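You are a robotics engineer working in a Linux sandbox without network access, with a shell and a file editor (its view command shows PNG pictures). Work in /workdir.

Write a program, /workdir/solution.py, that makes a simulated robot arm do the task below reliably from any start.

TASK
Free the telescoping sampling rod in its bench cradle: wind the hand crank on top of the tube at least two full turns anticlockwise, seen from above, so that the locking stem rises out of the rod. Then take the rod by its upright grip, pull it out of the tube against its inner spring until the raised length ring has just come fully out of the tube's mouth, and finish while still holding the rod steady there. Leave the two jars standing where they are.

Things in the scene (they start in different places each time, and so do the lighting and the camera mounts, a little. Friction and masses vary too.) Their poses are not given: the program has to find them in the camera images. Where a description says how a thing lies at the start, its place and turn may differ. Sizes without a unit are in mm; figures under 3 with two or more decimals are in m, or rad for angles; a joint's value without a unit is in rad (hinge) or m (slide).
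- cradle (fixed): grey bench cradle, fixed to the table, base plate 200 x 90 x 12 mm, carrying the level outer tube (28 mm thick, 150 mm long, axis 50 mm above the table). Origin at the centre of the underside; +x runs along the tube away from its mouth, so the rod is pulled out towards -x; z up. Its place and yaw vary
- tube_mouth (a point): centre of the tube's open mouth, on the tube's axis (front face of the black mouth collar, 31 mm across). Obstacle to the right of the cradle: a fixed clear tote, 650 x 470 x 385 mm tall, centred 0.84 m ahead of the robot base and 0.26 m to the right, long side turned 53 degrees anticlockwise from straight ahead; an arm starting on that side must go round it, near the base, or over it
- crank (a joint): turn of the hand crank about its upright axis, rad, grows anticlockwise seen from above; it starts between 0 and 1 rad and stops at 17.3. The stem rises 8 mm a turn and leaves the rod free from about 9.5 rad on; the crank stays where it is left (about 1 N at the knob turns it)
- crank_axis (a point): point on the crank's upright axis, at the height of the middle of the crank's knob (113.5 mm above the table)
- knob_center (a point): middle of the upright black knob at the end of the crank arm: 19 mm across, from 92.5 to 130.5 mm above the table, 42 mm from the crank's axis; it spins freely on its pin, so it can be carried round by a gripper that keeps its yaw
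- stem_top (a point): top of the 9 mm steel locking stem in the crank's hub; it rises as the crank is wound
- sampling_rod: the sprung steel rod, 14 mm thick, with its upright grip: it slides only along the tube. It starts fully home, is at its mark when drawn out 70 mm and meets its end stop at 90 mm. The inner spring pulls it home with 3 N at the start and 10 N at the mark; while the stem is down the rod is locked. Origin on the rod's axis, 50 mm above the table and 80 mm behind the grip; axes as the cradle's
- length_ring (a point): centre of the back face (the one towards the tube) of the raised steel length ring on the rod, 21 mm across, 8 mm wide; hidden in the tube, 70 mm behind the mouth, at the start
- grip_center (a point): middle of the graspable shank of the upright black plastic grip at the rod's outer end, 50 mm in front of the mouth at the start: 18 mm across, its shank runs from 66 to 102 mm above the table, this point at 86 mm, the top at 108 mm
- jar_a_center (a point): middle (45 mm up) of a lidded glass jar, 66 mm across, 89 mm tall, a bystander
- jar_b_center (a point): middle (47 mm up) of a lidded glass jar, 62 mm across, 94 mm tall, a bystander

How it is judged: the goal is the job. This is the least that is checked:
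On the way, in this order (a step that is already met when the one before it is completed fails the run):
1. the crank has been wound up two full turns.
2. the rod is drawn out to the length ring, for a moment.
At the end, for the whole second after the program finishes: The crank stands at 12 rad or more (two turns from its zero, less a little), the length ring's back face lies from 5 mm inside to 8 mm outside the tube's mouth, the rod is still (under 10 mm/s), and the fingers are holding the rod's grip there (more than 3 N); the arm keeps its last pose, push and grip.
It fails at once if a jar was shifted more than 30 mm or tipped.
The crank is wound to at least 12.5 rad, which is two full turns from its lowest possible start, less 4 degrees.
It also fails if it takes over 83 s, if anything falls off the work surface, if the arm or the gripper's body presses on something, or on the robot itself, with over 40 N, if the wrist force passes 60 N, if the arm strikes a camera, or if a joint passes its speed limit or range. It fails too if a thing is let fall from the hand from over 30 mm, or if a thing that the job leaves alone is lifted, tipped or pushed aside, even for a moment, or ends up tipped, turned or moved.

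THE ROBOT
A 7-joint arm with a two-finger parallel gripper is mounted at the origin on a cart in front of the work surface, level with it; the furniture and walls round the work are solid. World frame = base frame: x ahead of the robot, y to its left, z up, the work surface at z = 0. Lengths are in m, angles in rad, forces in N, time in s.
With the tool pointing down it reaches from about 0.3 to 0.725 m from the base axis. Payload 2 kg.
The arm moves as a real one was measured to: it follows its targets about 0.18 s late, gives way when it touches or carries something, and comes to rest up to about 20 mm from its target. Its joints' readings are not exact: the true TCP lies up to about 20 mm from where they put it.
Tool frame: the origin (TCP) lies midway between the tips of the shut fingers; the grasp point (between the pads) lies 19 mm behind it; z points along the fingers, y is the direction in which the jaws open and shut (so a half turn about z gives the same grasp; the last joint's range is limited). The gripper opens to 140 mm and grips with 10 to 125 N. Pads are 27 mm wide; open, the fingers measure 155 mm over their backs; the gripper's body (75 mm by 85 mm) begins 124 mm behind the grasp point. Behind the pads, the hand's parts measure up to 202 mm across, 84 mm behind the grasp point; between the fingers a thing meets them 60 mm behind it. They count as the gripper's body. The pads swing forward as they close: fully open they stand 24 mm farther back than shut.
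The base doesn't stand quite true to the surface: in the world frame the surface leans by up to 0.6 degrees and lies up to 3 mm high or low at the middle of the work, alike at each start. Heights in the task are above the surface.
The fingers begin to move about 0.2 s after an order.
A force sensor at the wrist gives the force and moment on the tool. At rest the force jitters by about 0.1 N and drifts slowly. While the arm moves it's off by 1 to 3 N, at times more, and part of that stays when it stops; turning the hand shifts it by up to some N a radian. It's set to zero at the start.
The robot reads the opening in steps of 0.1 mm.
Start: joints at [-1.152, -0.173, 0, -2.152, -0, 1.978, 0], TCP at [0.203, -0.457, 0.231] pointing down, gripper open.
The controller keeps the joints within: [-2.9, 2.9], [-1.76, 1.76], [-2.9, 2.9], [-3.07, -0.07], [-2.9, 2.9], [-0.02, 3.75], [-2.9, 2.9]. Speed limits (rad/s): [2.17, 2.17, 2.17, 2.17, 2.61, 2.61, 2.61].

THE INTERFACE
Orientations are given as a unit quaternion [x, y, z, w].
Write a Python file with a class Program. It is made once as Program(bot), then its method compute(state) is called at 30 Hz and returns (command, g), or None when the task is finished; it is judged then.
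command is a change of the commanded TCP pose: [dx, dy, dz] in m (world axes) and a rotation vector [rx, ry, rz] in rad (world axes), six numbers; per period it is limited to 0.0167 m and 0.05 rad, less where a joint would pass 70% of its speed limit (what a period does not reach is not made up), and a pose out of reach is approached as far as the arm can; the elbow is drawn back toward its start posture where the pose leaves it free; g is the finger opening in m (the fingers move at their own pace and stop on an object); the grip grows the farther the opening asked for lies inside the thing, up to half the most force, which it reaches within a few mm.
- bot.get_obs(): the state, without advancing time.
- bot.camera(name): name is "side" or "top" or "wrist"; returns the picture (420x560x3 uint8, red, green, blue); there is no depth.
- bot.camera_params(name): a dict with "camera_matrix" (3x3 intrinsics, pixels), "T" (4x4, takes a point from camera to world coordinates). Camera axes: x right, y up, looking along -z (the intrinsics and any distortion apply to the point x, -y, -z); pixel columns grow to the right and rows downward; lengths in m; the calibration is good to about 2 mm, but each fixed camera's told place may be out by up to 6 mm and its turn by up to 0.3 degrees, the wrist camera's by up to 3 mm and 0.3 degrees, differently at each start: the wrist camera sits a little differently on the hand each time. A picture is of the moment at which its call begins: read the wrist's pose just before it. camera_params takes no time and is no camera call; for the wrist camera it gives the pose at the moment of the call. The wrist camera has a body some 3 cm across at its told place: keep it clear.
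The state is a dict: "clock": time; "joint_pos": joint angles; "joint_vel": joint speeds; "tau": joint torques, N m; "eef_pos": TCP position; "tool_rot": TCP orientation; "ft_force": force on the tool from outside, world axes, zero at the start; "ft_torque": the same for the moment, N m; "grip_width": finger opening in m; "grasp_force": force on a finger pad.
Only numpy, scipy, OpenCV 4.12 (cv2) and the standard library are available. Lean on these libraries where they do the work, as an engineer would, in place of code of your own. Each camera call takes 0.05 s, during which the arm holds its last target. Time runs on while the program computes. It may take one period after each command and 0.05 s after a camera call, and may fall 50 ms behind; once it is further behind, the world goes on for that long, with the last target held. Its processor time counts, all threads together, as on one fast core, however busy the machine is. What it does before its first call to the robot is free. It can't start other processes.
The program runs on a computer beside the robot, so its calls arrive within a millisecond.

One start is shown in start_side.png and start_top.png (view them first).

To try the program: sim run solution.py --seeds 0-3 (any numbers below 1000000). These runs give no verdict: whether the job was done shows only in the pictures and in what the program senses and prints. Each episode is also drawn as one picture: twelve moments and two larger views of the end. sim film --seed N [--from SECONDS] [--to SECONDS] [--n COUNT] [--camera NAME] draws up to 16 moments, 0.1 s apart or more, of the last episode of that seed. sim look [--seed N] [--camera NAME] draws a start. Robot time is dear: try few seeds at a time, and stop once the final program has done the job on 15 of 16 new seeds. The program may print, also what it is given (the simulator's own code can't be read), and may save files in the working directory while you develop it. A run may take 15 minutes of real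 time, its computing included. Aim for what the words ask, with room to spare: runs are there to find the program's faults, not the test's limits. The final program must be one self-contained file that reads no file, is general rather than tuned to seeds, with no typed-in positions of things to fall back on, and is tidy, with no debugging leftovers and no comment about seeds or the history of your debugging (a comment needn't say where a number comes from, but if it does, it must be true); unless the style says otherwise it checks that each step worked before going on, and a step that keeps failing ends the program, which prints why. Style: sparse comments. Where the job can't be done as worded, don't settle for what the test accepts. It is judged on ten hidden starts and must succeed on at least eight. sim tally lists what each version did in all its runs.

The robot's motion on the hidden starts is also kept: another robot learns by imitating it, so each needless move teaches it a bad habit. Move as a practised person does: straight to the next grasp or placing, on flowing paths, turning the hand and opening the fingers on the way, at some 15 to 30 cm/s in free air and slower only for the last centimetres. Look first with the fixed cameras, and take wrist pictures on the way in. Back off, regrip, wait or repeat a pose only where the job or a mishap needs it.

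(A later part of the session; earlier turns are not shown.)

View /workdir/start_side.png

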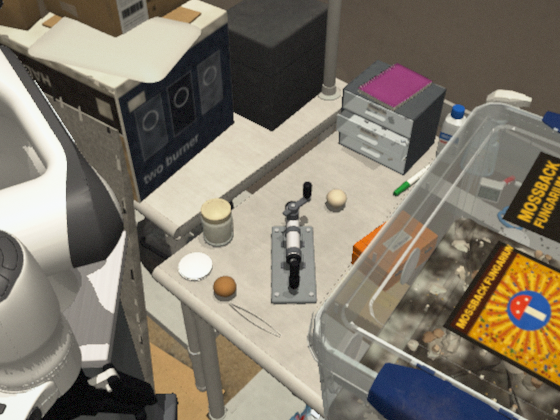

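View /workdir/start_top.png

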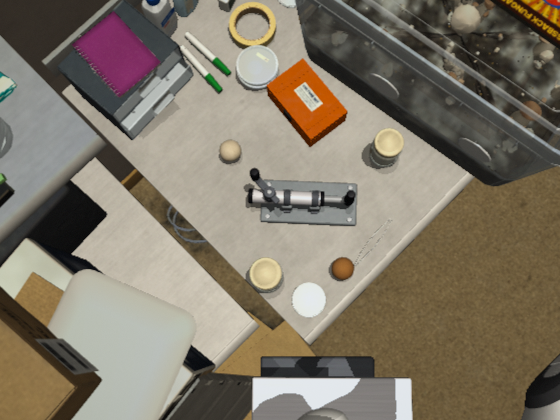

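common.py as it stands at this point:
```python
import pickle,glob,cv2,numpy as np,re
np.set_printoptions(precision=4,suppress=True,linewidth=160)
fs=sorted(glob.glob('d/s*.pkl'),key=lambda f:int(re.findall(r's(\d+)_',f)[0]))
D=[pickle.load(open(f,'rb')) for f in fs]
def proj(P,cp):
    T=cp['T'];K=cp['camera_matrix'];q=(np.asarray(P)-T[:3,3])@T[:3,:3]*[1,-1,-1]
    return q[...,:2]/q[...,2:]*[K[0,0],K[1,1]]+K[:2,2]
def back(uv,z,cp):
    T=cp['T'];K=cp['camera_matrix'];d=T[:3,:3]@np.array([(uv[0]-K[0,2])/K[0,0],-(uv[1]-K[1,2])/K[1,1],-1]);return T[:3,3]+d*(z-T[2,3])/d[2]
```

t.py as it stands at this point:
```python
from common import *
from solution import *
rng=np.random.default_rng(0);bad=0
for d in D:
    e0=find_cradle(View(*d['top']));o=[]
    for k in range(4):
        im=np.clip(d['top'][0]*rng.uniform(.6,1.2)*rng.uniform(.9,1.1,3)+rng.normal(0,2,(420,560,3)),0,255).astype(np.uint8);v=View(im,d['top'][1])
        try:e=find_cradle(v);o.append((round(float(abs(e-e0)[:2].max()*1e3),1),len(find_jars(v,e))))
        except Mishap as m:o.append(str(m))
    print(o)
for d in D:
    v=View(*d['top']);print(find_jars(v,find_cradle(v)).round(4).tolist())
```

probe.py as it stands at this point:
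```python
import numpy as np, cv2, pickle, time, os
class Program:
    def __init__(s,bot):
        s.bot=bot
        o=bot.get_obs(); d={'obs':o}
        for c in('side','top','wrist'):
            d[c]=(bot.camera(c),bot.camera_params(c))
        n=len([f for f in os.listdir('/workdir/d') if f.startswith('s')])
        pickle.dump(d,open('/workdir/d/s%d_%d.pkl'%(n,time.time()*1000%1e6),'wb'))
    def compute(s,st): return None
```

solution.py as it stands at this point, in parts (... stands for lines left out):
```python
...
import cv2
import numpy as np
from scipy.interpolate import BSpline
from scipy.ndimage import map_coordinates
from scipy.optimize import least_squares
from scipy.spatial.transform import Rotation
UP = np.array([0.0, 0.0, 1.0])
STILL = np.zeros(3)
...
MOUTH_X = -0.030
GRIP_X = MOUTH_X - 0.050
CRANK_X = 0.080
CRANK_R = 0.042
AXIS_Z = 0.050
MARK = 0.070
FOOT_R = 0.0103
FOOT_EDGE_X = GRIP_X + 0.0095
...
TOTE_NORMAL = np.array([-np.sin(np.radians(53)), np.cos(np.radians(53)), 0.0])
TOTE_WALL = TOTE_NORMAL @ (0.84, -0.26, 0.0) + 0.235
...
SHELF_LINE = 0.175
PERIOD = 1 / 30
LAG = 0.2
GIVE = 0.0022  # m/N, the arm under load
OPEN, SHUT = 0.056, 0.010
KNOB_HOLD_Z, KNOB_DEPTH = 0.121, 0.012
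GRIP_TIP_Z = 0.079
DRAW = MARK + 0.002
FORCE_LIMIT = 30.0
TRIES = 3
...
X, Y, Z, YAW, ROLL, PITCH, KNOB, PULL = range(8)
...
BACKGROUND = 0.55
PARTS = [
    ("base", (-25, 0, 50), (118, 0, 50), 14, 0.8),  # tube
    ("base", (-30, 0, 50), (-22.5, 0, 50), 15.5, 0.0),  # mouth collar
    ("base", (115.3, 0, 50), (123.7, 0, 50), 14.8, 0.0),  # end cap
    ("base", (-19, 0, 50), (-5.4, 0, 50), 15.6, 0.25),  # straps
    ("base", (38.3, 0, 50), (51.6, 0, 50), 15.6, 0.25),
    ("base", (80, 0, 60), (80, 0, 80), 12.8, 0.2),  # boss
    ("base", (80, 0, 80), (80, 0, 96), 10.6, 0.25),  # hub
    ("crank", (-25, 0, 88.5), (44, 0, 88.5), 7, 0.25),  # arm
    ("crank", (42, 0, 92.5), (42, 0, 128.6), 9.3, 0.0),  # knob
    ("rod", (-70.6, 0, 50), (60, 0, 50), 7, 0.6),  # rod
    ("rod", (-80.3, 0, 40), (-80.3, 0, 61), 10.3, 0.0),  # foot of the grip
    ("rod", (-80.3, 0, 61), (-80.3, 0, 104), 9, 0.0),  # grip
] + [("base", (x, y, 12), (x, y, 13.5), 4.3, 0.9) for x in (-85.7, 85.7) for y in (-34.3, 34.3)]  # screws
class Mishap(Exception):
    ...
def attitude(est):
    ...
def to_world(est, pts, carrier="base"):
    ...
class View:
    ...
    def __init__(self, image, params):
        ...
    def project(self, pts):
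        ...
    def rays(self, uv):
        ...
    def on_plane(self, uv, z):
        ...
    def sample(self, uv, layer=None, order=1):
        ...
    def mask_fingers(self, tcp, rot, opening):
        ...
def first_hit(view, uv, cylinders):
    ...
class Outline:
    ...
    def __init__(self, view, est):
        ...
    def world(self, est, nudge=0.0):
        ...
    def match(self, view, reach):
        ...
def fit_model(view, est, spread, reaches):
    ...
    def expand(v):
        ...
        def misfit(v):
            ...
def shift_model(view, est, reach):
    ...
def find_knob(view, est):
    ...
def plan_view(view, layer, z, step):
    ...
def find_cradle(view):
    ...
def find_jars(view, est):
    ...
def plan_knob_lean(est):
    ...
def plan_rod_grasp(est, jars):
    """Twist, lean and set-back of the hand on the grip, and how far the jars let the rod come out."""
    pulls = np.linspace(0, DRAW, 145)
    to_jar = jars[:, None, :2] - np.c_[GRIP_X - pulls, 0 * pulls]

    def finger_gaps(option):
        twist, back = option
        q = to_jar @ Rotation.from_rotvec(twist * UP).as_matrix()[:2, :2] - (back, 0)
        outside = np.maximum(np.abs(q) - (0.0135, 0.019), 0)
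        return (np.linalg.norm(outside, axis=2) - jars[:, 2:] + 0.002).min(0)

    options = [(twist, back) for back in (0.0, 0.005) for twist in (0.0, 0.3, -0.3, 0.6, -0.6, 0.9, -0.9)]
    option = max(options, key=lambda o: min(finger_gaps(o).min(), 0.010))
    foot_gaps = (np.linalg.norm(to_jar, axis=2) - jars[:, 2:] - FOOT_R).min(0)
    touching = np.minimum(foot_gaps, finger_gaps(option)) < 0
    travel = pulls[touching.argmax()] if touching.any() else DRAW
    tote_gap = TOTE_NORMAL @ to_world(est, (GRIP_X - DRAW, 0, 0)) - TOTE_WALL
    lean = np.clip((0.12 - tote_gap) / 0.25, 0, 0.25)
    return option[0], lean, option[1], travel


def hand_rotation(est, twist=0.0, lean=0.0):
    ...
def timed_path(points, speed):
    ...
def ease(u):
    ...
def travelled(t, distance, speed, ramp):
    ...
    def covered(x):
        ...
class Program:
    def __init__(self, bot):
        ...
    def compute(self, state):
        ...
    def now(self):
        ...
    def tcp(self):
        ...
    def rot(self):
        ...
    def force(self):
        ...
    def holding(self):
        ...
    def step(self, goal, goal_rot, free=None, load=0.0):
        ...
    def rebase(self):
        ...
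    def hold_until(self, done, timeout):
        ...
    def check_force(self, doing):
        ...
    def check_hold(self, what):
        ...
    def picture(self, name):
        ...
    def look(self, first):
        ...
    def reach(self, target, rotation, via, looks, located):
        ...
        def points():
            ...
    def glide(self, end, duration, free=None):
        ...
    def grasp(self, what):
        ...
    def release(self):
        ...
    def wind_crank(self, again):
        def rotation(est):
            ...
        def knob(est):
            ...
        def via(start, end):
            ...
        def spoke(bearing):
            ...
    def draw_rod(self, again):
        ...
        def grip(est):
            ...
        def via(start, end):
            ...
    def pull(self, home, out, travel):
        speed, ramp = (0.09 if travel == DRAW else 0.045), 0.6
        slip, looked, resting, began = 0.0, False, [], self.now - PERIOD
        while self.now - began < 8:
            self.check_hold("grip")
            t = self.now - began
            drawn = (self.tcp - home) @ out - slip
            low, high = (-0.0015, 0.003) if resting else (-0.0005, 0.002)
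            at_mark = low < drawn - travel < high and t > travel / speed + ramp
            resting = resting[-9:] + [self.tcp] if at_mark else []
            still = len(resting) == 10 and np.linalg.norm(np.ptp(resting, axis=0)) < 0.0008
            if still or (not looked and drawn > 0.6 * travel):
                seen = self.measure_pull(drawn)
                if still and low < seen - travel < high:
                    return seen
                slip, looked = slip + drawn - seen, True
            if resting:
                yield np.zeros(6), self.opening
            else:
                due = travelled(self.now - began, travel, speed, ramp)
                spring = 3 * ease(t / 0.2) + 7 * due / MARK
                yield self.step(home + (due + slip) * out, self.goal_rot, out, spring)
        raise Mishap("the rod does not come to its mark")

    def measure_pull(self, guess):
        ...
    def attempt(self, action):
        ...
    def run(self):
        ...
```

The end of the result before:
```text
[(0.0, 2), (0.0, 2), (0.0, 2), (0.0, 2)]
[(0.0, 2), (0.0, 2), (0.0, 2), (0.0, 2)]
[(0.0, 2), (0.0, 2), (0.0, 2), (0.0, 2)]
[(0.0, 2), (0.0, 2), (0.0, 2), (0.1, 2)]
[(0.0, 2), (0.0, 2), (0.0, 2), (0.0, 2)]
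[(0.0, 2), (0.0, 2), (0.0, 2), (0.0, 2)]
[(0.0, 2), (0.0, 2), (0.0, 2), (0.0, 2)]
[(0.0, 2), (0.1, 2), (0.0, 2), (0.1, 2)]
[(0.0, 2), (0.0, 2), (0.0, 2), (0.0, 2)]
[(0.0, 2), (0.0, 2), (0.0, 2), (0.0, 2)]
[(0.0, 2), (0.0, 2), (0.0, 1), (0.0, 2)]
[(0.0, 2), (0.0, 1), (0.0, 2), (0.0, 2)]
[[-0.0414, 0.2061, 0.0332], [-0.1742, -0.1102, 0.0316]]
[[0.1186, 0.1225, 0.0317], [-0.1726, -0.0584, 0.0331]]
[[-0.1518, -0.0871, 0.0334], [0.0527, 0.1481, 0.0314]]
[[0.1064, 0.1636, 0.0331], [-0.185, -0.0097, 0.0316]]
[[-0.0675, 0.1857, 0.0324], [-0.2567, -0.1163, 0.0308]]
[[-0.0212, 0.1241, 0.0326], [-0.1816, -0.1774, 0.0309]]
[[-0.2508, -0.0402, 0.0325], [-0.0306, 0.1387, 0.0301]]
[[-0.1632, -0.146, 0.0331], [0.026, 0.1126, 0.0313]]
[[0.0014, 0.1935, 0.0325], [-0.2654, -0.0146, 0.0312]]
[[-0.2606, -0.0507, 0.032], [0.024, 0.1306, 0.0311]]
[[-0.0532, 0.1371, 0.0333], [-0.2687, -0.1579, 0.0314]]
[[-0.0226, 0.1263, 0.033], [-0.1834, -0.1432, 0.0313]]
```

```bash
cd /workdir; sim run solution.py --seeds 200-203 | grep -v drawn; sim run solution.py --seeds 204-207 | grep -v drawn
```

```text
seed 200: ran (15.66 s, 0.09 s of it while the program computed)
  peaks (forces smoothed over 0.04 s; joint_speed as a share of its limit): {'wrist_N': 11.01, 'joint_speed': 0.36}
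  printed:
    Wound 2.15 turns; holding the ring 2.9 mm out of the mouth.
seed 201: ran (15.56 s, 0.09 s of it while the program computed)
  peaks (forces smoothed over 0.04 s; joint_speed as a share of its limit): {'wrist_N': 14.71, 'joint_speed': 0.53}
  printed:
    Stopped: a jar stands in the rod's way; holding it 6.6 mm short of its mark
seed 202: ran (15.4 s)
  peaks (forces smoothed over 0.04 s; joint_speed as a share of its limit): {'wrist_N': 12.5, 'joint_speed': 0.3}
  printed:
    Wound 2.20 turns; holding the ring 1.8 mm out of the mouth.
seed 203: ran (15.7 s)
  peaks (forces smoothed over 0.04 s; joint_speed as a share of its limit): {'wrist_N': 12.33, 'joint_speed': 0.3}
  printed:
    Wound 2.20 turns; holding the ring 3.5 mm out of the mouth.
4 run
seed 204: ran (15.73 s, 0.07 s of it while the program computed)
  peaks (forces smoothed over 0.04 s; joint_speed as a share of its limit): {'wrist_N': 12.09, 'joint_speed': 0.28}
  printed:
    Wound 2.24 turns; holding the ring 3.4 mm out of the mouth.
seed 205: ran (15.52 s, 0.08 s of it while the program computed)
  peaks (forces smoothed over 0.04 s; joint_speed as a share of its limit): {'wrist_N': 10.52, 'joint_speed': 0.31}
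  printed:
    Wound 2.18 turns; holding the ring 3.5 mm out of the mouth.
seed 206: ran (15.25 s, 0.08 s of it while the program computed)
  peaks (forces smoothed over 0.04 s; joint_speed as a share of its limit): {'wrist_N': 13.03, 'joint_speed': 0.39}
  printed:
    Wound 2.10 turns; holding the ring 2.6 mm out of the mouth.
seed 207: ran (15.38 s, 0.08 s of it while the program computed)
  peaks (forces smoothed over 0.04 s; joint_speed as a share of its limit): {'wrist_N': 11.0, 'joint_speed': 0.31}
  printed:
    Wound 2.12 turns; holding the ring 1.7 mm out of the mouth.
4 run
```

```bash
cd /workdir; ls pics | grep _20; sim look --seed 201 --camera top; sed -i 's/d\/s%d_%d.pkl/d\/x%d_%d.pkl/' probe.py; sim run probe.py --seeds 201-201; cat > t.py <<'E'
from common import *
from solution import *
d=pickle.load(open(glob.glob('d/x*')[0],'rb'));v=View(*d['top']);e=find_cradle(v);J=find_jars(v,e);print(e,J,plan_rod_grasp(e,J),np.linalg.norm(J[:,:2]-[-.15,0],axis=1)-J[:,2]-.0103)
E
python3 t.py; cp pics/film_*_201.png f.png
```

View /workdir/f.png

```text
film_36_200.png
film_36_201.png
film_36_202.png
film_36_203.png
film_40_204.png
film_40_205.png
film_40_206.png
film_40_207.png
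picture: /workdir/pics/look_2.png
seed 201: ran (1.45 s)
  peaks (forces smoothed over 0.04 s; joint_speed as a share of its limit): {'wrist_N': 0.06, 'joint_speed': 0.0}
1 run
[ 0.526   0.0078  0.      1.6387  0.      0.     -0.8937  0.    ] [[-0.1691 -0.0346  0.0326]
 [ 0.099   0.1712  0.0304]] (0.9, np.float64(0.17019571986056592), 0.005, np.float64(0.064)) [-0.0034  0.2614]
```

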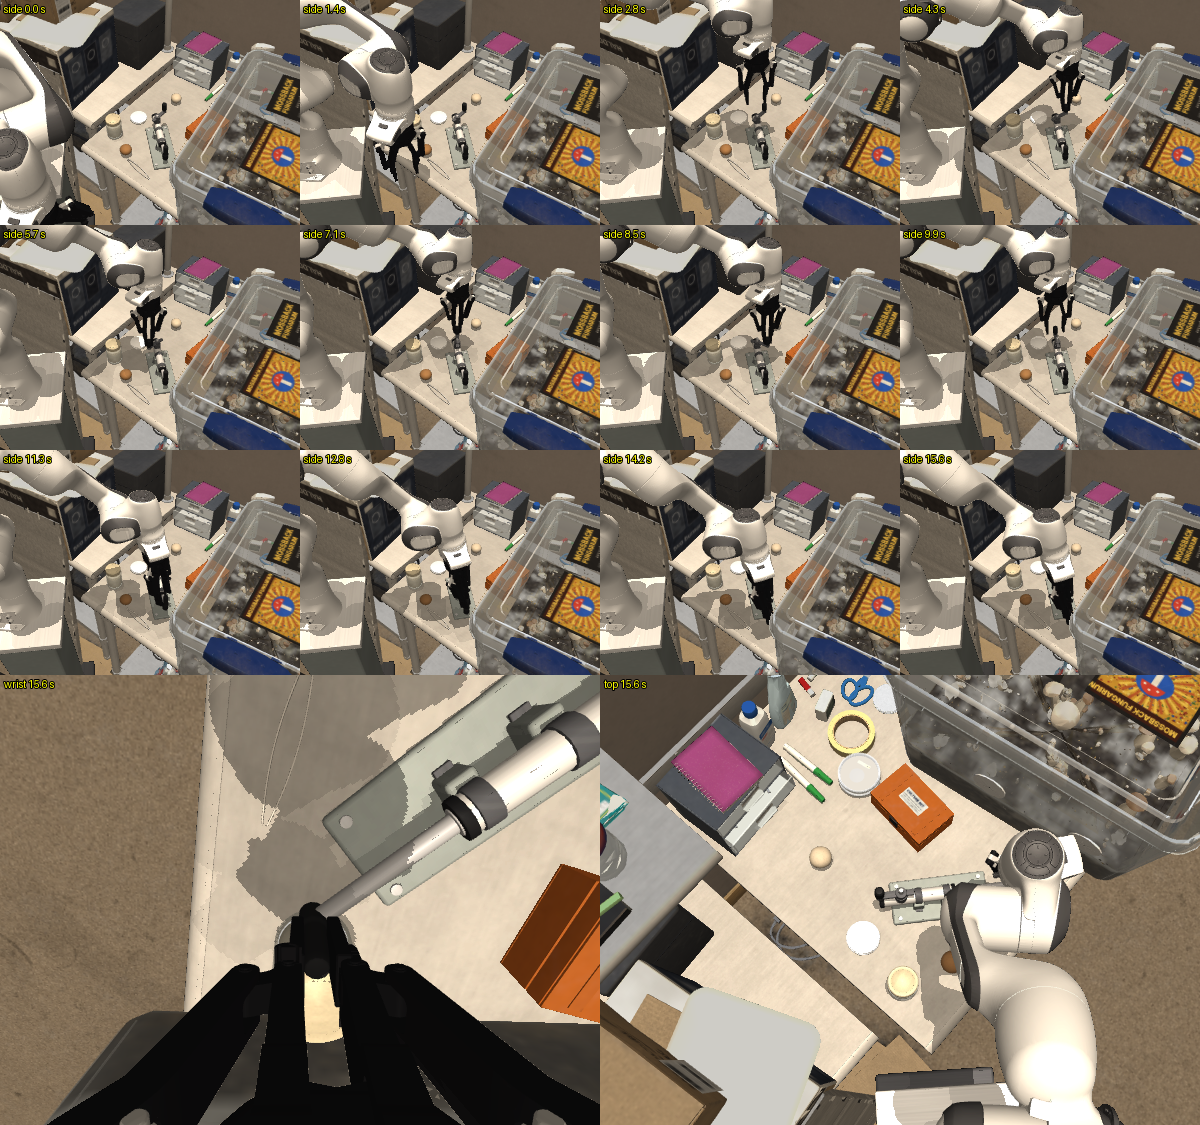

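```bash
cd /workdir; for s in 3 201; do sed 's/    travel = pulls\[touching.argmax()\] if touching.any() else DRAW/    travel = 0.0715/' solution.py > exp$s.py; echo "# $s" >> exp$s.py; sim run exp$s.py --seeds $s-$s | grep -v drawn; done; sim tally | tail -5
```

```text
seed 3: ran (16.75 s, 0.08 s of it while the program computed)
  peaks (forces smoothed over 0.04 s; joint_speed as a share of its limit): {'wrist_N': 14.43, 'joint_speed': 0.32}
  printed:
    Wound 2.23 turns; holding the ring 0.4 mm out of the mouth.
1 run
seed 201: ran (15.76 s, 0.09 s of it while the program computed)
  peaks (forces smoothed over 0.04 s; joint_speed as a share of its limit): {'wrist_N': 14.71, 'joint_speed': 0.53}
  printed:
    Wound 2.13 turns; holding the ring 1.7 mm out of the mouth.
1 run
version 10, solution.py: 4 runs, on seeds 100-103; peak wrist force 13 N, highest fall 0 mm, largest shift of a thing to be left alone 0 mm
version 11, solution.py as it stands: 8 runs, on seeds 200-207; peak wrist force 15 N, highest fall 0 mm, largest shift of a thing to be left alone 0 mm
version 12, probe.py: 1 runs, on seeds 201; peak wrist force 0 N, highest fall 0 mm, largest shift of a thing to be left alone 0 mm
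version 13, exp3.py: 1 runs, on seeds 3; peak wrist force 14 N, highest fall 0 mm, largest shift of a thing to be left alone 7 mm
version 14, exp201.py: 1 runs, on seeds 201; peak wrist force 15 N, highest fall 0 mm, largest shift of a thing to be left alone 4 mm
```

```bash
cd /workdir; sim run solution.py --seeds 208-211 | grep -v drawn; sim run solution.py --seeds 212-215 | grep -v drawn; sim tally | tail -5; python3 - <<'E'
import cv2,glob,numpy as np
o=[]
for s in range(200,216):
    f=sorted(glob.glob(f'pics/film_*_{s}.png'),key=lambda f:int(f.split('_')[1]))[0]
    z=cv2.imread(f)[675:,100:520][:400];z=(255*(z/255.)**.75).astype(np.uint8);cv2.putText(z,str(s),(5,25),0,.8,(0,0,255),2);o.append(z)
cv2.imwrite('z.png',np.vstack([np.hstack(o[i:i+4]) for i in range(0,16,4)]))
E
```

View /workdir/z.png

```text
seed 208: ran (15.69 s, 0.09 s of it while the program computed)
  peaks (forces smoothed over 0.04 s; joint_speed as a share of its limit): {'wrist_N': 11.09, 'joint_speed': 0.3}
  printed:
    Wound 2.09 turns; holding the ring 2.4 mm out of the mouth.
seed 209: ran (15.86 s, 0.09 s of it while the program computed)
  peaks (forces smoothed over 0.04 s; joint_speed as a share of its limit): {'wrist_N': 12.39, 'joint_speed': 0.31}
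  printed:
    Wound 2.22 turns; holding the ring 3.6 mm out of the mouth.
seed 210: ran (17.99 s, 0.09 s of it while the program computed)
  peaks (forces smoothed over 0.04 s; joint_speed as a share of its limit): {'wrist_N': 15.1, 'joint_speed': 0.36}
  printed:
    Stopped: a jar stands in the rod's way; holding it 10.3 mm short of its mark
seed 211: ran (15.82 s, 0.15 s of it while the program computed)
  peaks (forces smoothed over 0.04 s; joint_speed as a share of its limit): {'wrist_N': 14.08, 'joint_speed': 0.33}
  printed:
    Stopped: a jar stands in the rod's way; holding it 11.5 mm short of its mark
4 run
seed 212: ran (15.45 s, 0.05 s of it while the program computed)
  peaks (forces smoothed over 0.04 s; joint_speed as a share of its limit): {'wrist_N': 12.93, 'joint_speed': 0.34}
  printed:
    Wound 2.22 turns; holding the ring 1.8 mm out of the mouth.
seed 213: ran (15.62 s, 0.05 s of it while the program computed)
  peaks (forces smoothed over 0.04 s; joint_speed as a share of its limit): {'wrist_N': 10.62, 'joint_speed': 0.27}
  printed:
    Wound 2.18 turns; holding the ring 3.6 mm out of the mouth.
seed 214: ran (15.92 s, 0.09 s of it while the program computed)
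  peaks (forces smoothed over 0.04 s; joint_speed as a share of its limit): {'wrist_N': 11.91, 'joint_speed': 0.28}
  printed:
    Wound 2.17 turns; holding the ring 1.8 mm out of the mouth.
seed 215: ran (18.18 s, 0.08 s of it while the program computed)
  peaks (forces smoothed over 0.04 s; joint_speed as a share of its limit): {'wrist_N': 15.96, 'joint_speed': 0.32}
  printed:
    Stopped: a jar stands in the rod's way; holding it 17.7 mm short of its mark
4 run
version 10, solution.py: 4 runs, on seeds 100-103; peak wrist force 13 N, highest fall 0 mm, largest shift of a thing to be left alone 0 mm
version 11, solution.py as it stands: 16 runs, on seeds 200-215; peak wrist force 16 N, highest fall 0 mm, largest shift of a thing to be left alone 3 mm
version 12, probe.py: 1 runs, on seeds 201; peak wrist force 0 N, highest fall 0 mm, largest shift of a thing to be left alone 0 mm
version 13, exp3.py: 1 runs, on seeds 3; peak wrist force 14 N, highest fall 0 mm, largest shift of a thing to be left alone 7 mm
version 14, exp201.py: 1 runs, on seeds 201; peak wrist force 15 N, highest fall 0 mm, largest shift of a thing to be left alone 4 mm
```

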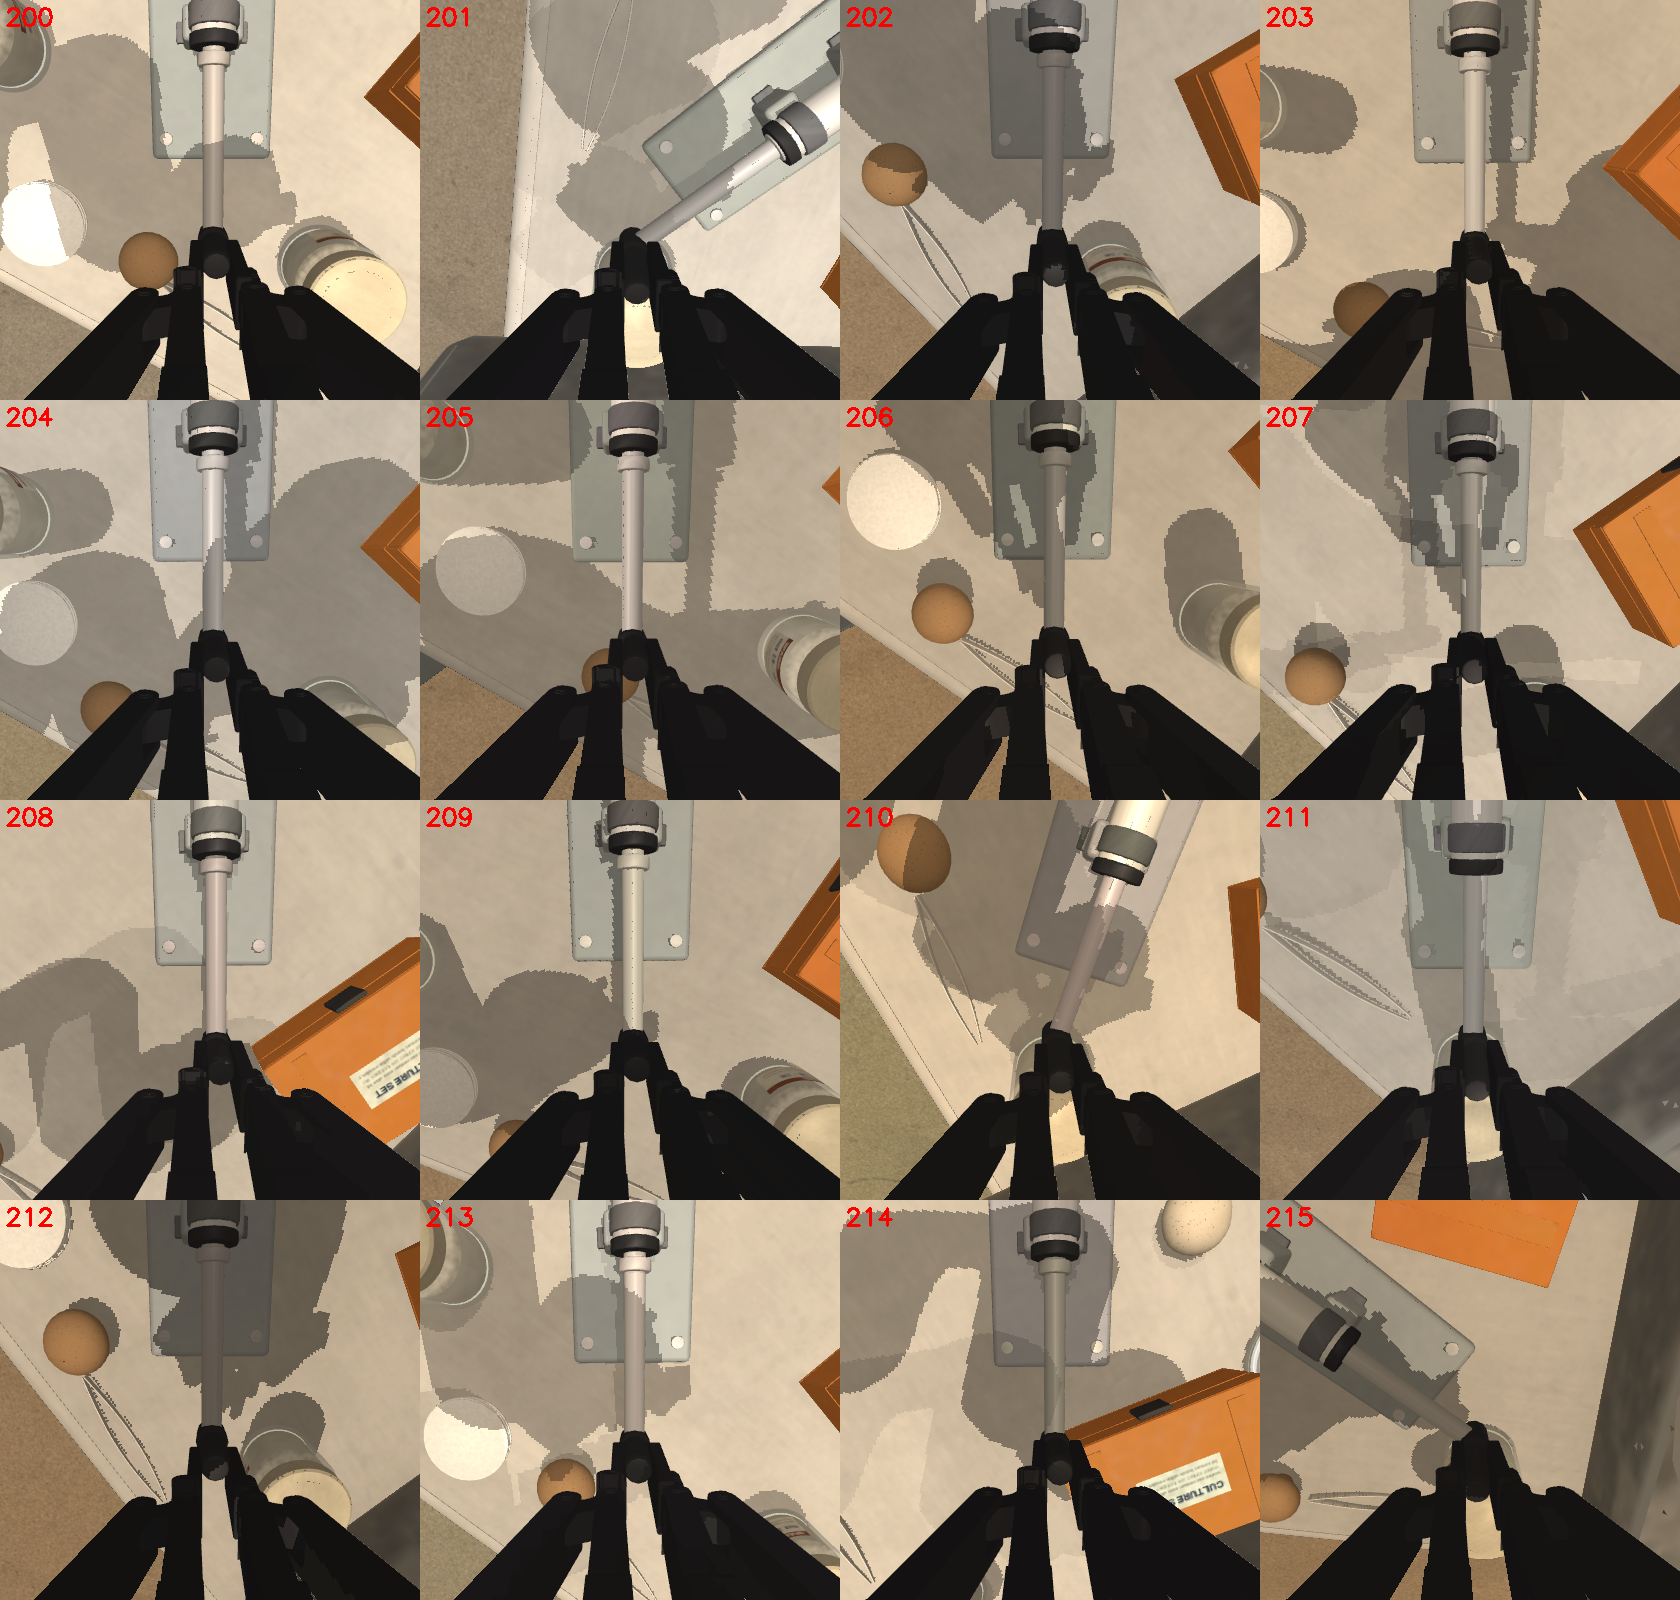

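```bash
cd /workdir; for s in 210 211 215; do cat solution.py devtail.py > exp$s.py; echo "# $s" >> exp$s.py; sim run exp$s.py --seeds $s-$s | grep -v drawn & done; wait; sim tally | tail -3; cat > t.py <<'E'
from common import *
import os
from solution import *
for fn in sorted(glob.glob('d/r_*'),key=os.path.getmtime)[-3:]:
  log,F=pickle.load(open(fn,'rb'));print(fn)
  for im,K,eye,ax,cl,e,q in F[:6]:
    T=np.eye(4);T[:3,3]=eye;T[:3,:3]=ax*(1,-1,-1);v=View(im,dict(camera_matrix=K,T=T))
    v.eye=attitude(e).inv().apply(eye-e[:3])+[.6,0,0];v.axes=attitude(e).inv().as_matrix()@ax
    try:print([j for j in find_jars(v,np.array([.6,0,0,0,0,0,0,0.])).round(4).tolist() if j[0]<-.12])
    except Mishap as m:pass
E
python3 t.py
```

```text
seed 215: ran (19.23 s, 0.08 s of it while the program computed)
  peaks (forces smoothed over 0.04 s; joint_speed as a share of its limit): {'wrist_N': 15.96, 'joint_speed': 0.32}
  printed:
    knob t 4.02 lat 7.3 zmin 4.9 Fmax 2.8
    grip t 11.88 lat 4.9 zmin 7.4 Fmax 3.0
    pull 32.7 -> 34.1 at 13.52
    pull 52.1 -> 52.3 at 16.83
    Stopped: a jar stands in the rod's way; holding it 17.7 mm short of its mark
    pull 52.3 -> 52.3 at 17.88
    end 16.8 s; drift 0.0 mm, vmax 0.1 mm/s, grasp 63, q7max 2.37, Fmax 16.7 q [0.91, 0.91, 0.91, 0.94, 0.93, 0.88, 0.81, 0.86, 0.85]
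    /workdir/d/r_560_35.pkl [-0.9    0.25   0.005  0.052] lean -0.00 behind 14 yaw 104
1 run
seed 210: ran (19.04 s, 0.09 s of it while the program computed)
  peaks (forces smoothed over 0.04 s; joint_speed as a share of its limit): {'wrist_N': 15.1, 'joint_speed': 0.36}
  printed:
    knob t 3.96 lat 8.6 zmin 1.4 Fmax 3.3
    grip t 11.96 lat 5.6 zmin 7.2 Fmax 3.5
    pull 36.7 -> 35.7 at 13.66
    pull 60.1 -> 59.7 at 16.64
    Stopped: a jar stands in the rod's way; holding it 10.3 mm short of its mark
    pull 59.7 -> 59.7 at 17.69
    end 16.6 s; drift 0.1 mm, vmax 0.6 mm/s, grasp 64, q7max 1.82, Fmax 21.7 q [0.96, 0.78, 0.67, 0.91, 0.7, 0.94, 0.94, 0.89, 0.84]
    /workdir/d/r_537_31.pkl [0.3   0.157 0.005 0.06 ] lean -0.00 behind 16 yaw 95
1 run
seed 211: ran (16.79 s, 0.07 s of it while the program computed)
  peaks (forces smoothed over 0.04 s; joint_speed as a share of its limit): {'wrist_N': 13.84, 'joint_speed': 0.33}
  printed:
    knob t 3.88 lat 7.0 zmin 5.9 Fmax 2.9
    grip t 11.84 lat 5.5 zmin 7.6 Fmax 3.3
    pull 36.2 -> 35.2 at 13.51
    pull 59.3 -> 58.3 at 14.39
    Stopped: a jar stands in the rod's way; holding it 11.7 mm short of its mark
    pull 58.3 -> 57.9 at 15.44
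    end 14.4 s; drift 0.1 mm, vmax 0.3 mm/s, grasp 64, q7max 1.80, Fmax 18.9 q [0.88, 0.82, 0.79, 0.92, 0.76, 0.91, 0.9, 0.83, 0.79]
    /workdir/d/r_541_11.pkl [0.    0.226 0.005 0.059] lean -0.00 behind 14 yaw 96
1 run
version 15, exp210.py: 1 runs, on seeds 210; peak wrist force 15 N, highest fall 0 mm, largest shift of a thing to be left alone 3 mm
version 16, exp215.py: 1 runs, on seeds 215; peak wrist force 16 N, highest fall 0 mm, largest shift of a thing to be left alone 2 mm
version 17, exp211.py: 1 runs, on seeds 211; peak wrist force 14 N, highest fall 0 mm, largest shift of a thing to be left alone 0 mm
d/r_560_35.pkl
[[-0.1615, 0.029, 0.0314]]
[]
[[-0.1615, 0.0275, 0.031]]
[[-0.1615, 0.0275, 0.0309]]
d/r_537_31.pkl
[[-0.181, -0.01, 0.0322]]
[[-0.181, -0.01, 0.0328]]
[]
[]
[[-0.178, -0.0115, 0.0324]]
d/r_541_11.pkl
[[-0.1795, 0.002, 0.0313]]
[[-0.1825, -0.0025, 0.0304]]
[]
[]
[[-0.181, -0.001, 0.0304]]
```

```bash
cd /workdir; python3 - <<'E'
from common import *
from solution import *
for fn in ['d/r_560_35.pkl','d/r_537_31.pkl','d/r_541_11.pkl','d/r_545_174.pkl','d/r_532_151.pkl','d/r_500_97.pkl','d/r_541_171.pkl']:
    log,F=pickle.load(open(fn,'rb'));out=attitude(F[5][5]).apply((-1,0,0))
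    i=max(k for k,l in enumerate(log) if l[0]['grasp_force']<8)+1;h=log[i][0]['eef_pos']
    print(fn)
    for f in(lambda l:(l[1]-h)@out,lambda l:(l[0]['eef_pos']-h)@out,lambda l:l[2][:3]@out):print(np.array([f(l)*1e3 for l in log[i:i+100:5]]).round(1).tolist())
E
```

```text
d/r_560_35.pkl
[0.0, 0.8, 4.3, 10.5, 18.0, 25.5, 33.0, 40.5, 47.3, 50.4, 51.1, 51.1, 51.1, 51.1, 51.1, 51.1, 51.1, 51.1, 51.1, 51.1]
[0.0, -2.3, -0.8, 4.0, 8.8, 15.0, 22.7, 30.0, 38.2, 42.9, 48.2, 50.5, 50.5, 50.4, 50.3, 50.3, 50.4, 50.4, 50.4, 50.4]
[1.3, 8.1, 10.2, 10.5, 12.3, 15.0, 17.1, 19.3, 22.5, 24.8, 25.5, 25.1, 25.3, 25.6, 25.9, 26.2, 26.4, 26.7, 26.9, 27.2]
d/r_537_31.pkl
[0.0, 0.8, 4.3, 10.5, 18.0, 25.5, 33.0, 40.5, 49.0, 57.4, 60.7, 61.5, 61.5, 61.5, 61.5, 61.5, 61.5, 61.5, 61.5, 61.5]
[0.0, -0.3, 0.3, 3.9, 8.6, 14.9, 22.4, 29.6, 36.7, 45.8, 53.9, 59.8, 60.8, 60.8, 60.8, 60.8, 60.8, 60.8, 60.7, 60.8]
[-2.4, 4.3, 5.9, 6.8, 8.8, 11.5, 13.8, 16.2, 18.9, 22.3, 24.2, 23.8, 23.9, 24.3, 24.5, 24.8, 25.1, 25.4, 25.6, 25.9]
d/r_541_11.pkl
[0.0, 0.8, 4.3, 10.5, 18.0, 25.5, 33.0, 40.5, 51.1, 56.8, 59.5, 60.0, 60.0, 60.0, 60.0, 60.0, 60.0, 60.0, 60.0]
[0.0, -0.0, 0.4, 2.9, 7.7, 14.5, 22.6, 30.4, 39.8, 46.1, 54.0, 59.6, 60.3, 60.3, 60.3, 60.3, 60.3, 60.4, 60.4]
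[1.3, 6.6, 8.1, 9.7, 12.1, 14.7, 16.8, 18.7, 21.1, 24.6, 25.9, 25.2, 25.2, 25.2, 25.2, 25.2, 25.2, 25.2, 25.2]
d/r_545_174.pkl
[0.0, 1.7, 8.6, 21.1, 36.0, 50.9, 67.0, 72.3, 73.1, 73.1, 73.1, 73.1, 73.1, 73.1, 73.1, 73.1, 73.1]
[0.0, -0.0, 0.1, 2.3, 14.4, 33.1, 52.9, 62.9, 71.9, 75.0, 75.0, 75.0, 75.0, 75.0, 75.0, 75.0, 75.0]
[-0.6, 5.4, 8.0, 13.3, 18.4, 20.4, 22.6, 26.1, 26.0, 26.0, 26.0, 26.0, 26.0, 26.0, 26.0, 26.0, 26.0]
d/r_532_151.pkl
[0.0, 1.7, 8.6, 21.1, 36.0, 50.9, 67.2, 72.5, 73.3, 73.3, 73.3, 73.3, 73.3, 73.3, 73.3, 73.3, 73.3]
[0.0, 0.0, 0.2, 3.4, 14.4, 32.5, 53.1, 63.0, 71.8, 75.1, 75.1, 75.1, 75.1, 75.1, 75.1, 75.1, 75.1]
[-0.1, 5.7, 8.2, 12.9, 18.1, 20.7, 22.7, 26.1, 26.3, 26.3, 26.3, 26.3, 26.3, 26.3, 26.3, 26.3, 26.3]
d/r_500_97.pkl
[0.0, 1.7, 8.6, 21.1, 36.0, 51.0, 67.0, 72.3, 73.1, 73.1, 73.1, 73.1, 73.1, 73.1, 73.1, 73.1, 73.1]
[0.0, 0.1, 0.8, 5.8, 16.8, 32.4, 52.9, 63.7, 72.1, 74.9, 74.9, 74.9, 74.9, 74.9, 74.9, 74.9, 74.9]
[-0.1, 5.6, 7.9, 11.1, 15.1, 18.5, 21.0, 23.7, 23.6, 23.6, 23.6, 23.6, 23.6, 23.6, 23.6, 23.6, 23.6]
d/r_541_171.pkl
[0.0, 1.7, 8.6, 21.1, 36.0, 51.0, 67.2, 72.5, 73.3, 73.3, 73.3, 73.3, 73.3, 73.3, 73.3, 73.3, 73.3]
[0.0, 0.0, 0.3, 4.0, 15.4, 32.1, 50.9, 60.5, 69.4, 73.0, 73.0, 73.0, 73.0, 73.0, 73.0, 73.0, 73.0]
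[-1.1, 5.0, 7.5, 11.8, 16.4, 19.5, 22.9, 27.5, 28.6, 27.9, 27.9, 27.9, 27.9, 27.9, 27.9, 27.9, 27.9]
```

```bash
cd /workdir; python3 - <<'E'
s=open('solution.py').read()
def rep(a,b):
    global s
    assert s.count(a)==1,a
    s=s.replace(a,b)
rep("if touching.any() else DRAW\n","if touching.any() else DRAW\n    if travel <= MARK:\n        # The mark cannot be reached without shoving the jar, so stop well clear of it.\n        travel = max(travel - 0.008, 0.0)\n")
rep("else (-0.0005, 0.002)","else (-0.0008, 0.002)")
open('solution.py','w').write(s)
E
for s in 210-210 215-215 300-303 304-307; do sim run solution.py --seeds $s | grep -v "drawn\|printed\| run$"; done; sim tally | tail -2
```

```text
seed 210: ran (15.76 s, 0.09 s of it while the program computed)
  peaks (forces smoothed over 0.04 s; joint_speed as a share of its limit): {'wrist_N': 15.1, 'joint_speed': 0.36}
    Stopped: a jar stands in the rod's way; holding it 17.9 mm short of its mark
seed 215: ran (16.58 s, 0.08 s of it while the program computed)
  peaks (forces smoothed over 0.04 s; joint_speed as a share of its limit): {'wrist_N': 15.96, 'joint_speed': 0.32}
    Stopped: a jar stands in the rod's way; holding it 26.1 mm short of its mark
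seed 300: ran (15.42 s, 0.08 s of it while the program computed)
  peaks (forces smoothed over 0.04 s; joint_speed as a share of its limit): {'wrist_N': 12.69, 'joint_speed': 0.31}
    Wound 2.13 turns; holding the ring 3.1 mm out of the mouth.
seed 301: ran (15.67 s, 0.11 s of it while the program computed)
  peaks (forces smoothed over 0.04 s; joint_speed as a share of its limit): {'wrist_N': 10.49, 'joint_speed': 0.28}
    Wound 2.10 turns; holding the ring 2.3 mm out of the mouth.
seed 302: ran (15.92 s, 0.09 s of it while the program computed)
  peaks (forces smoothed over 0.04 s; joint_speed as a share of its limit): {'wrist_N': 11.86, 'joint_speed': 0.25}
    Wound 2.21 turns; holding the ring 3.0 mm out of the mouth.
seed 303: ran (15.09 s, 0.06 s of it while the program computed)
  peaks (forces smoothed over 0.04 s; joint_speed as a share of its limit): {'wrist_N': 16.5, 'joint_speed': 0.35}
    Wound 2.11 turns; holding the ring 2.5 mm out of the mouth.
seed 304: ran (15.7 s, 0.1 s of it while the program computed)
  peaks (forces smoothed over 0.04 s; joint_speed as a share of its limit): {'wrist_N': 12.01, 'joint_speed': 0.26}
    Wound 2.21 turns; holding the ring 1.8 mm out of the mouth.
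seed 305: ran (15.37 s, 0.1 s of it while the program computed)
  peaks (forces smoothed over 0.04 s; joint_speed as a share of its limit): {'wrist_N': 13.76, 'joint_speed': 0.28}
    Wound 2.24 turns; holding the ring 1.5 mm out of the mouth.
seed 306: ran (14.86 s, 0.09 s of it while the program computed)
  peaks (forces smoothed over 0.04 s; joint_speed as a share of its limit): {'wrist_N': 15.49, 'joint_speed': 0.28}
    Wound 2.09 turns; holding the ring 2.3 mm out of the mouth.
seed 307: ran (16.07 s, 0.07 s of it while the program computed)
  peaks (forces smoothed over 0.04 s; joint_speed as a share of its limit): {'wrist_N': 13.61, 'joint_speed': 0.27}
    Wound 2.21 turns; holding the ring 1.3 mm out of the mouth.
version 17, exp211.py: 1 runs, on seeds 211; peak wrist force 14 N, highest fall 0 mm, largest shift of a thing to be left alone 0 mm
version 18, solution.py as it stands: 10 runs, on seeds 210,215,300-307; peak wrist force 16 N, highest fall 0 mm, largest shift of a thing to be left alone 0 mm
```

```bash
cd /workdir; for s in 308-311 312-315; do sim run solution.py --seeds $s | grep -v "drawn\|printed\| run$"; done; sim tally | tail -1; python3 - <<'E'
import cv2,glob,numpy as np
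o=[]
for s in range(300,316):
    f=glob.glob(f'pics/film_*_{s}.png')[0]
    z=cv2.imread(f)[675:,100:520][:400];z=(255*(z/255.)**.75).astype(np.uint8);cv2.putText(z,str(s),(5,25),0,.8,(0,0,255),2);o.append(z)
cv2.imwrite('z.png',np.vstack([np.hstack(o[i:i+4]) for i in range(0,16,4)]))
E
grep -n "open(\|pickle\|seed\|print" solution.py
```

View /workdir/z.png

```text
seed 308: ran (15.42 s, 0.08 s of it while the program computed)
  peaks (forces smoothed over 0.04 s; joint_speed as a share of its limit): {'wrist_N': 11.52, 'joint_speed': 0.33}
    Wound 2.20 turns; holding the ring 1.9 mm out of the mouth.
seed 309: ran (15.56 s, 0.09 s of it while the program computed)
  peaks (forces smoothed over 0.04 s; joint_speed as a share of its limit): {'wrist_N': 11.78, 'joint_speed': 0.26}
    Wound 2.21 turns; holding the ring 2.0 mm out of the mouth.
seed 310: ran (15.72 s, 0.09 s of it while the program computed)
  peaks (forces smoothed over 0.04 s; joint_speed as a share of its limit): {'wrist_N': 11.11, 'joint_speed': 0.26}
    Wound 2.20 turns; holding the ring 2.2 mm out of the mouth.
seed 311: ran (15.5 s, 0.07 s of it while the program computed)
  peaks (forces smoothed over 0.04 s; joint_speed as a share of its limit): {'wrist_N': 13.0, 'joint_speed': 0.53}
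    Stopped: a jar stands in the rod's way; holding it 19.9 mm short of its mark
seed 312: ran (19.58 s, 0.1 s of it while the program computed)
  peaks (forces smoothed over 0.04 s; joint_speed as a share of its limit): {'wrist_N': 15.0, 'joint_speed': 0.38}
    Trying again: the fingers missed the knob
    Wound 2.16 turns; holding the ring 2.8 mm out of the mouth.
seed 313: ran (15.73 s, 0.1 s of it while the program computed)
  peaks (forces smoothed over 0.04 s; joint_speed as a share of its limit): {'wrist_N': 10.63, 'joint_speed': 0.25}
    Wound 2.15 turns; holding the ring 3.8 mm out of the mouth.
seed 314: ran (15.71 s, 0.11 s of it while the program computed)
  peaks (forces smoothed over 0.04 s; joint_speed as a share of its limit): {'wrist_N': 13.01, 'joint_speed': 0.29}
    Wound 2.22 turns; holding the ring 1.5 mm out of the mouth.
seed 315: ran (15.16 s, 0.09 s of it while the program computed)
  peaks (forces smoothed over 0.04 s; joint_speed as a share of its limit): {'wrist_N': 15.08, 'joint_speed': 0.43}
    Wound 2.09 turns; holding the ring 2.1 mm out of the mouth.
version 18, solution.py as it stands: 18 runs, on seeds 210,215,300-315; peak wrist force 16 N, highest fall 0 mm, largest shift of a thing to be left alone 0 mm
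372:            print("Stopped:", why)
613:                print("Trying again:", why)
628:        print(f"Wound {turns:.2f} turns; holding the ring {1000 * (drawn - MARK):.1f} mm out of the mouth.")
```

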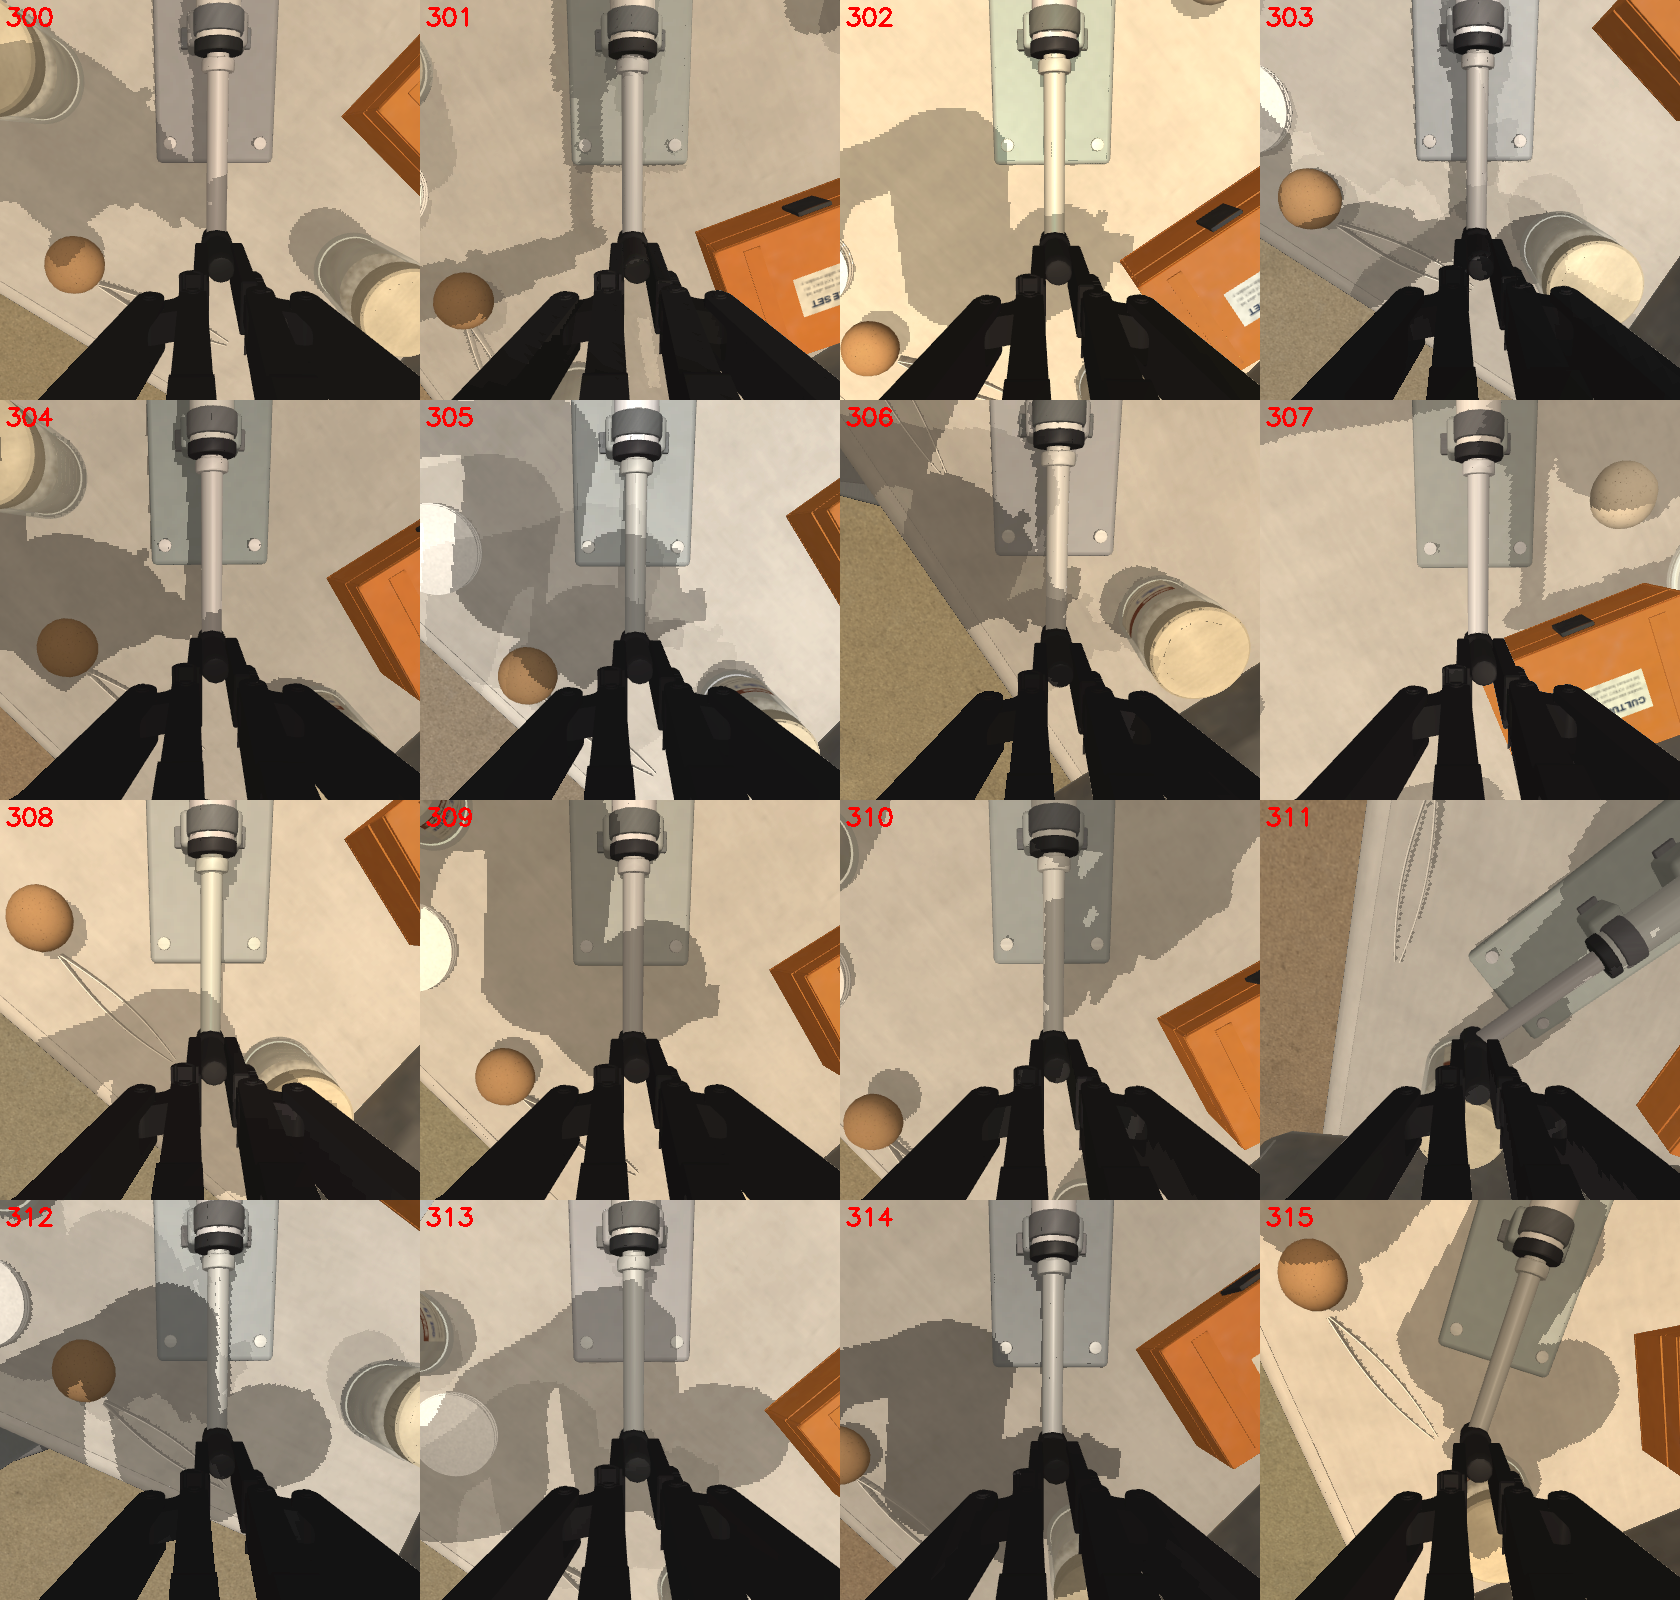

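```bash
cd /workdir; sim film --seed 312 --from 2.6 --to 6.2 --n 12 --camera wrist; cp "$(ls -t pics/part_* | head -1)" f.png
```

View /workdir/f.png

```text
picture: /workdir/pics/part_2_312.png
```

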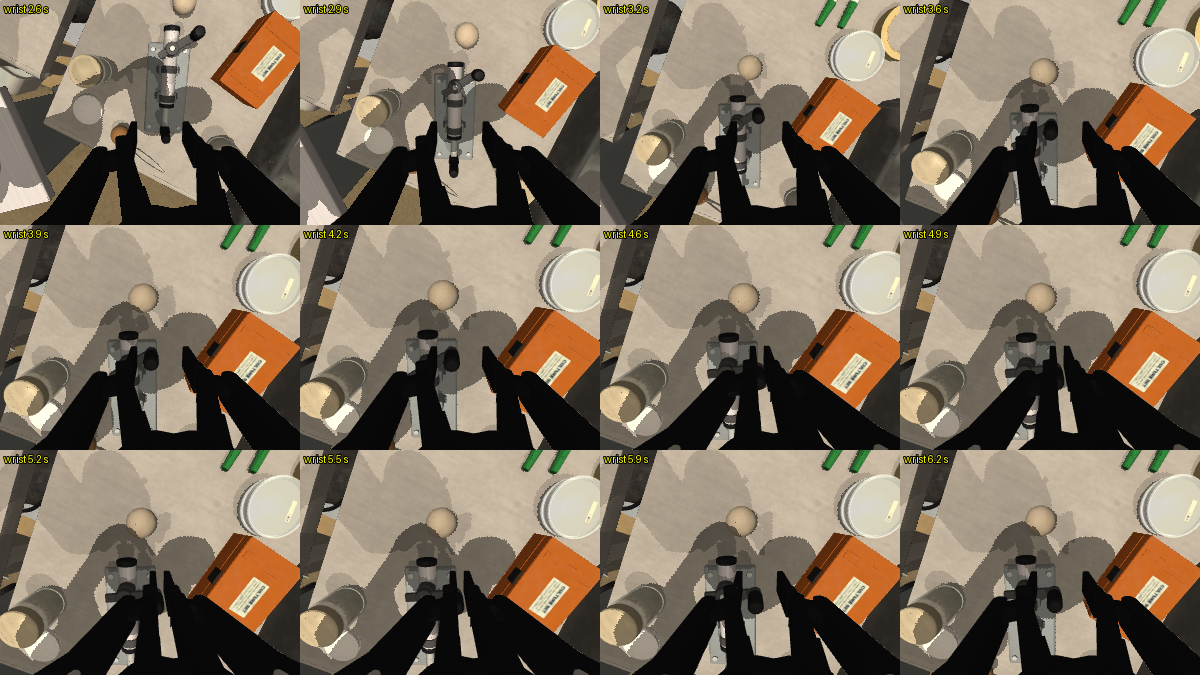

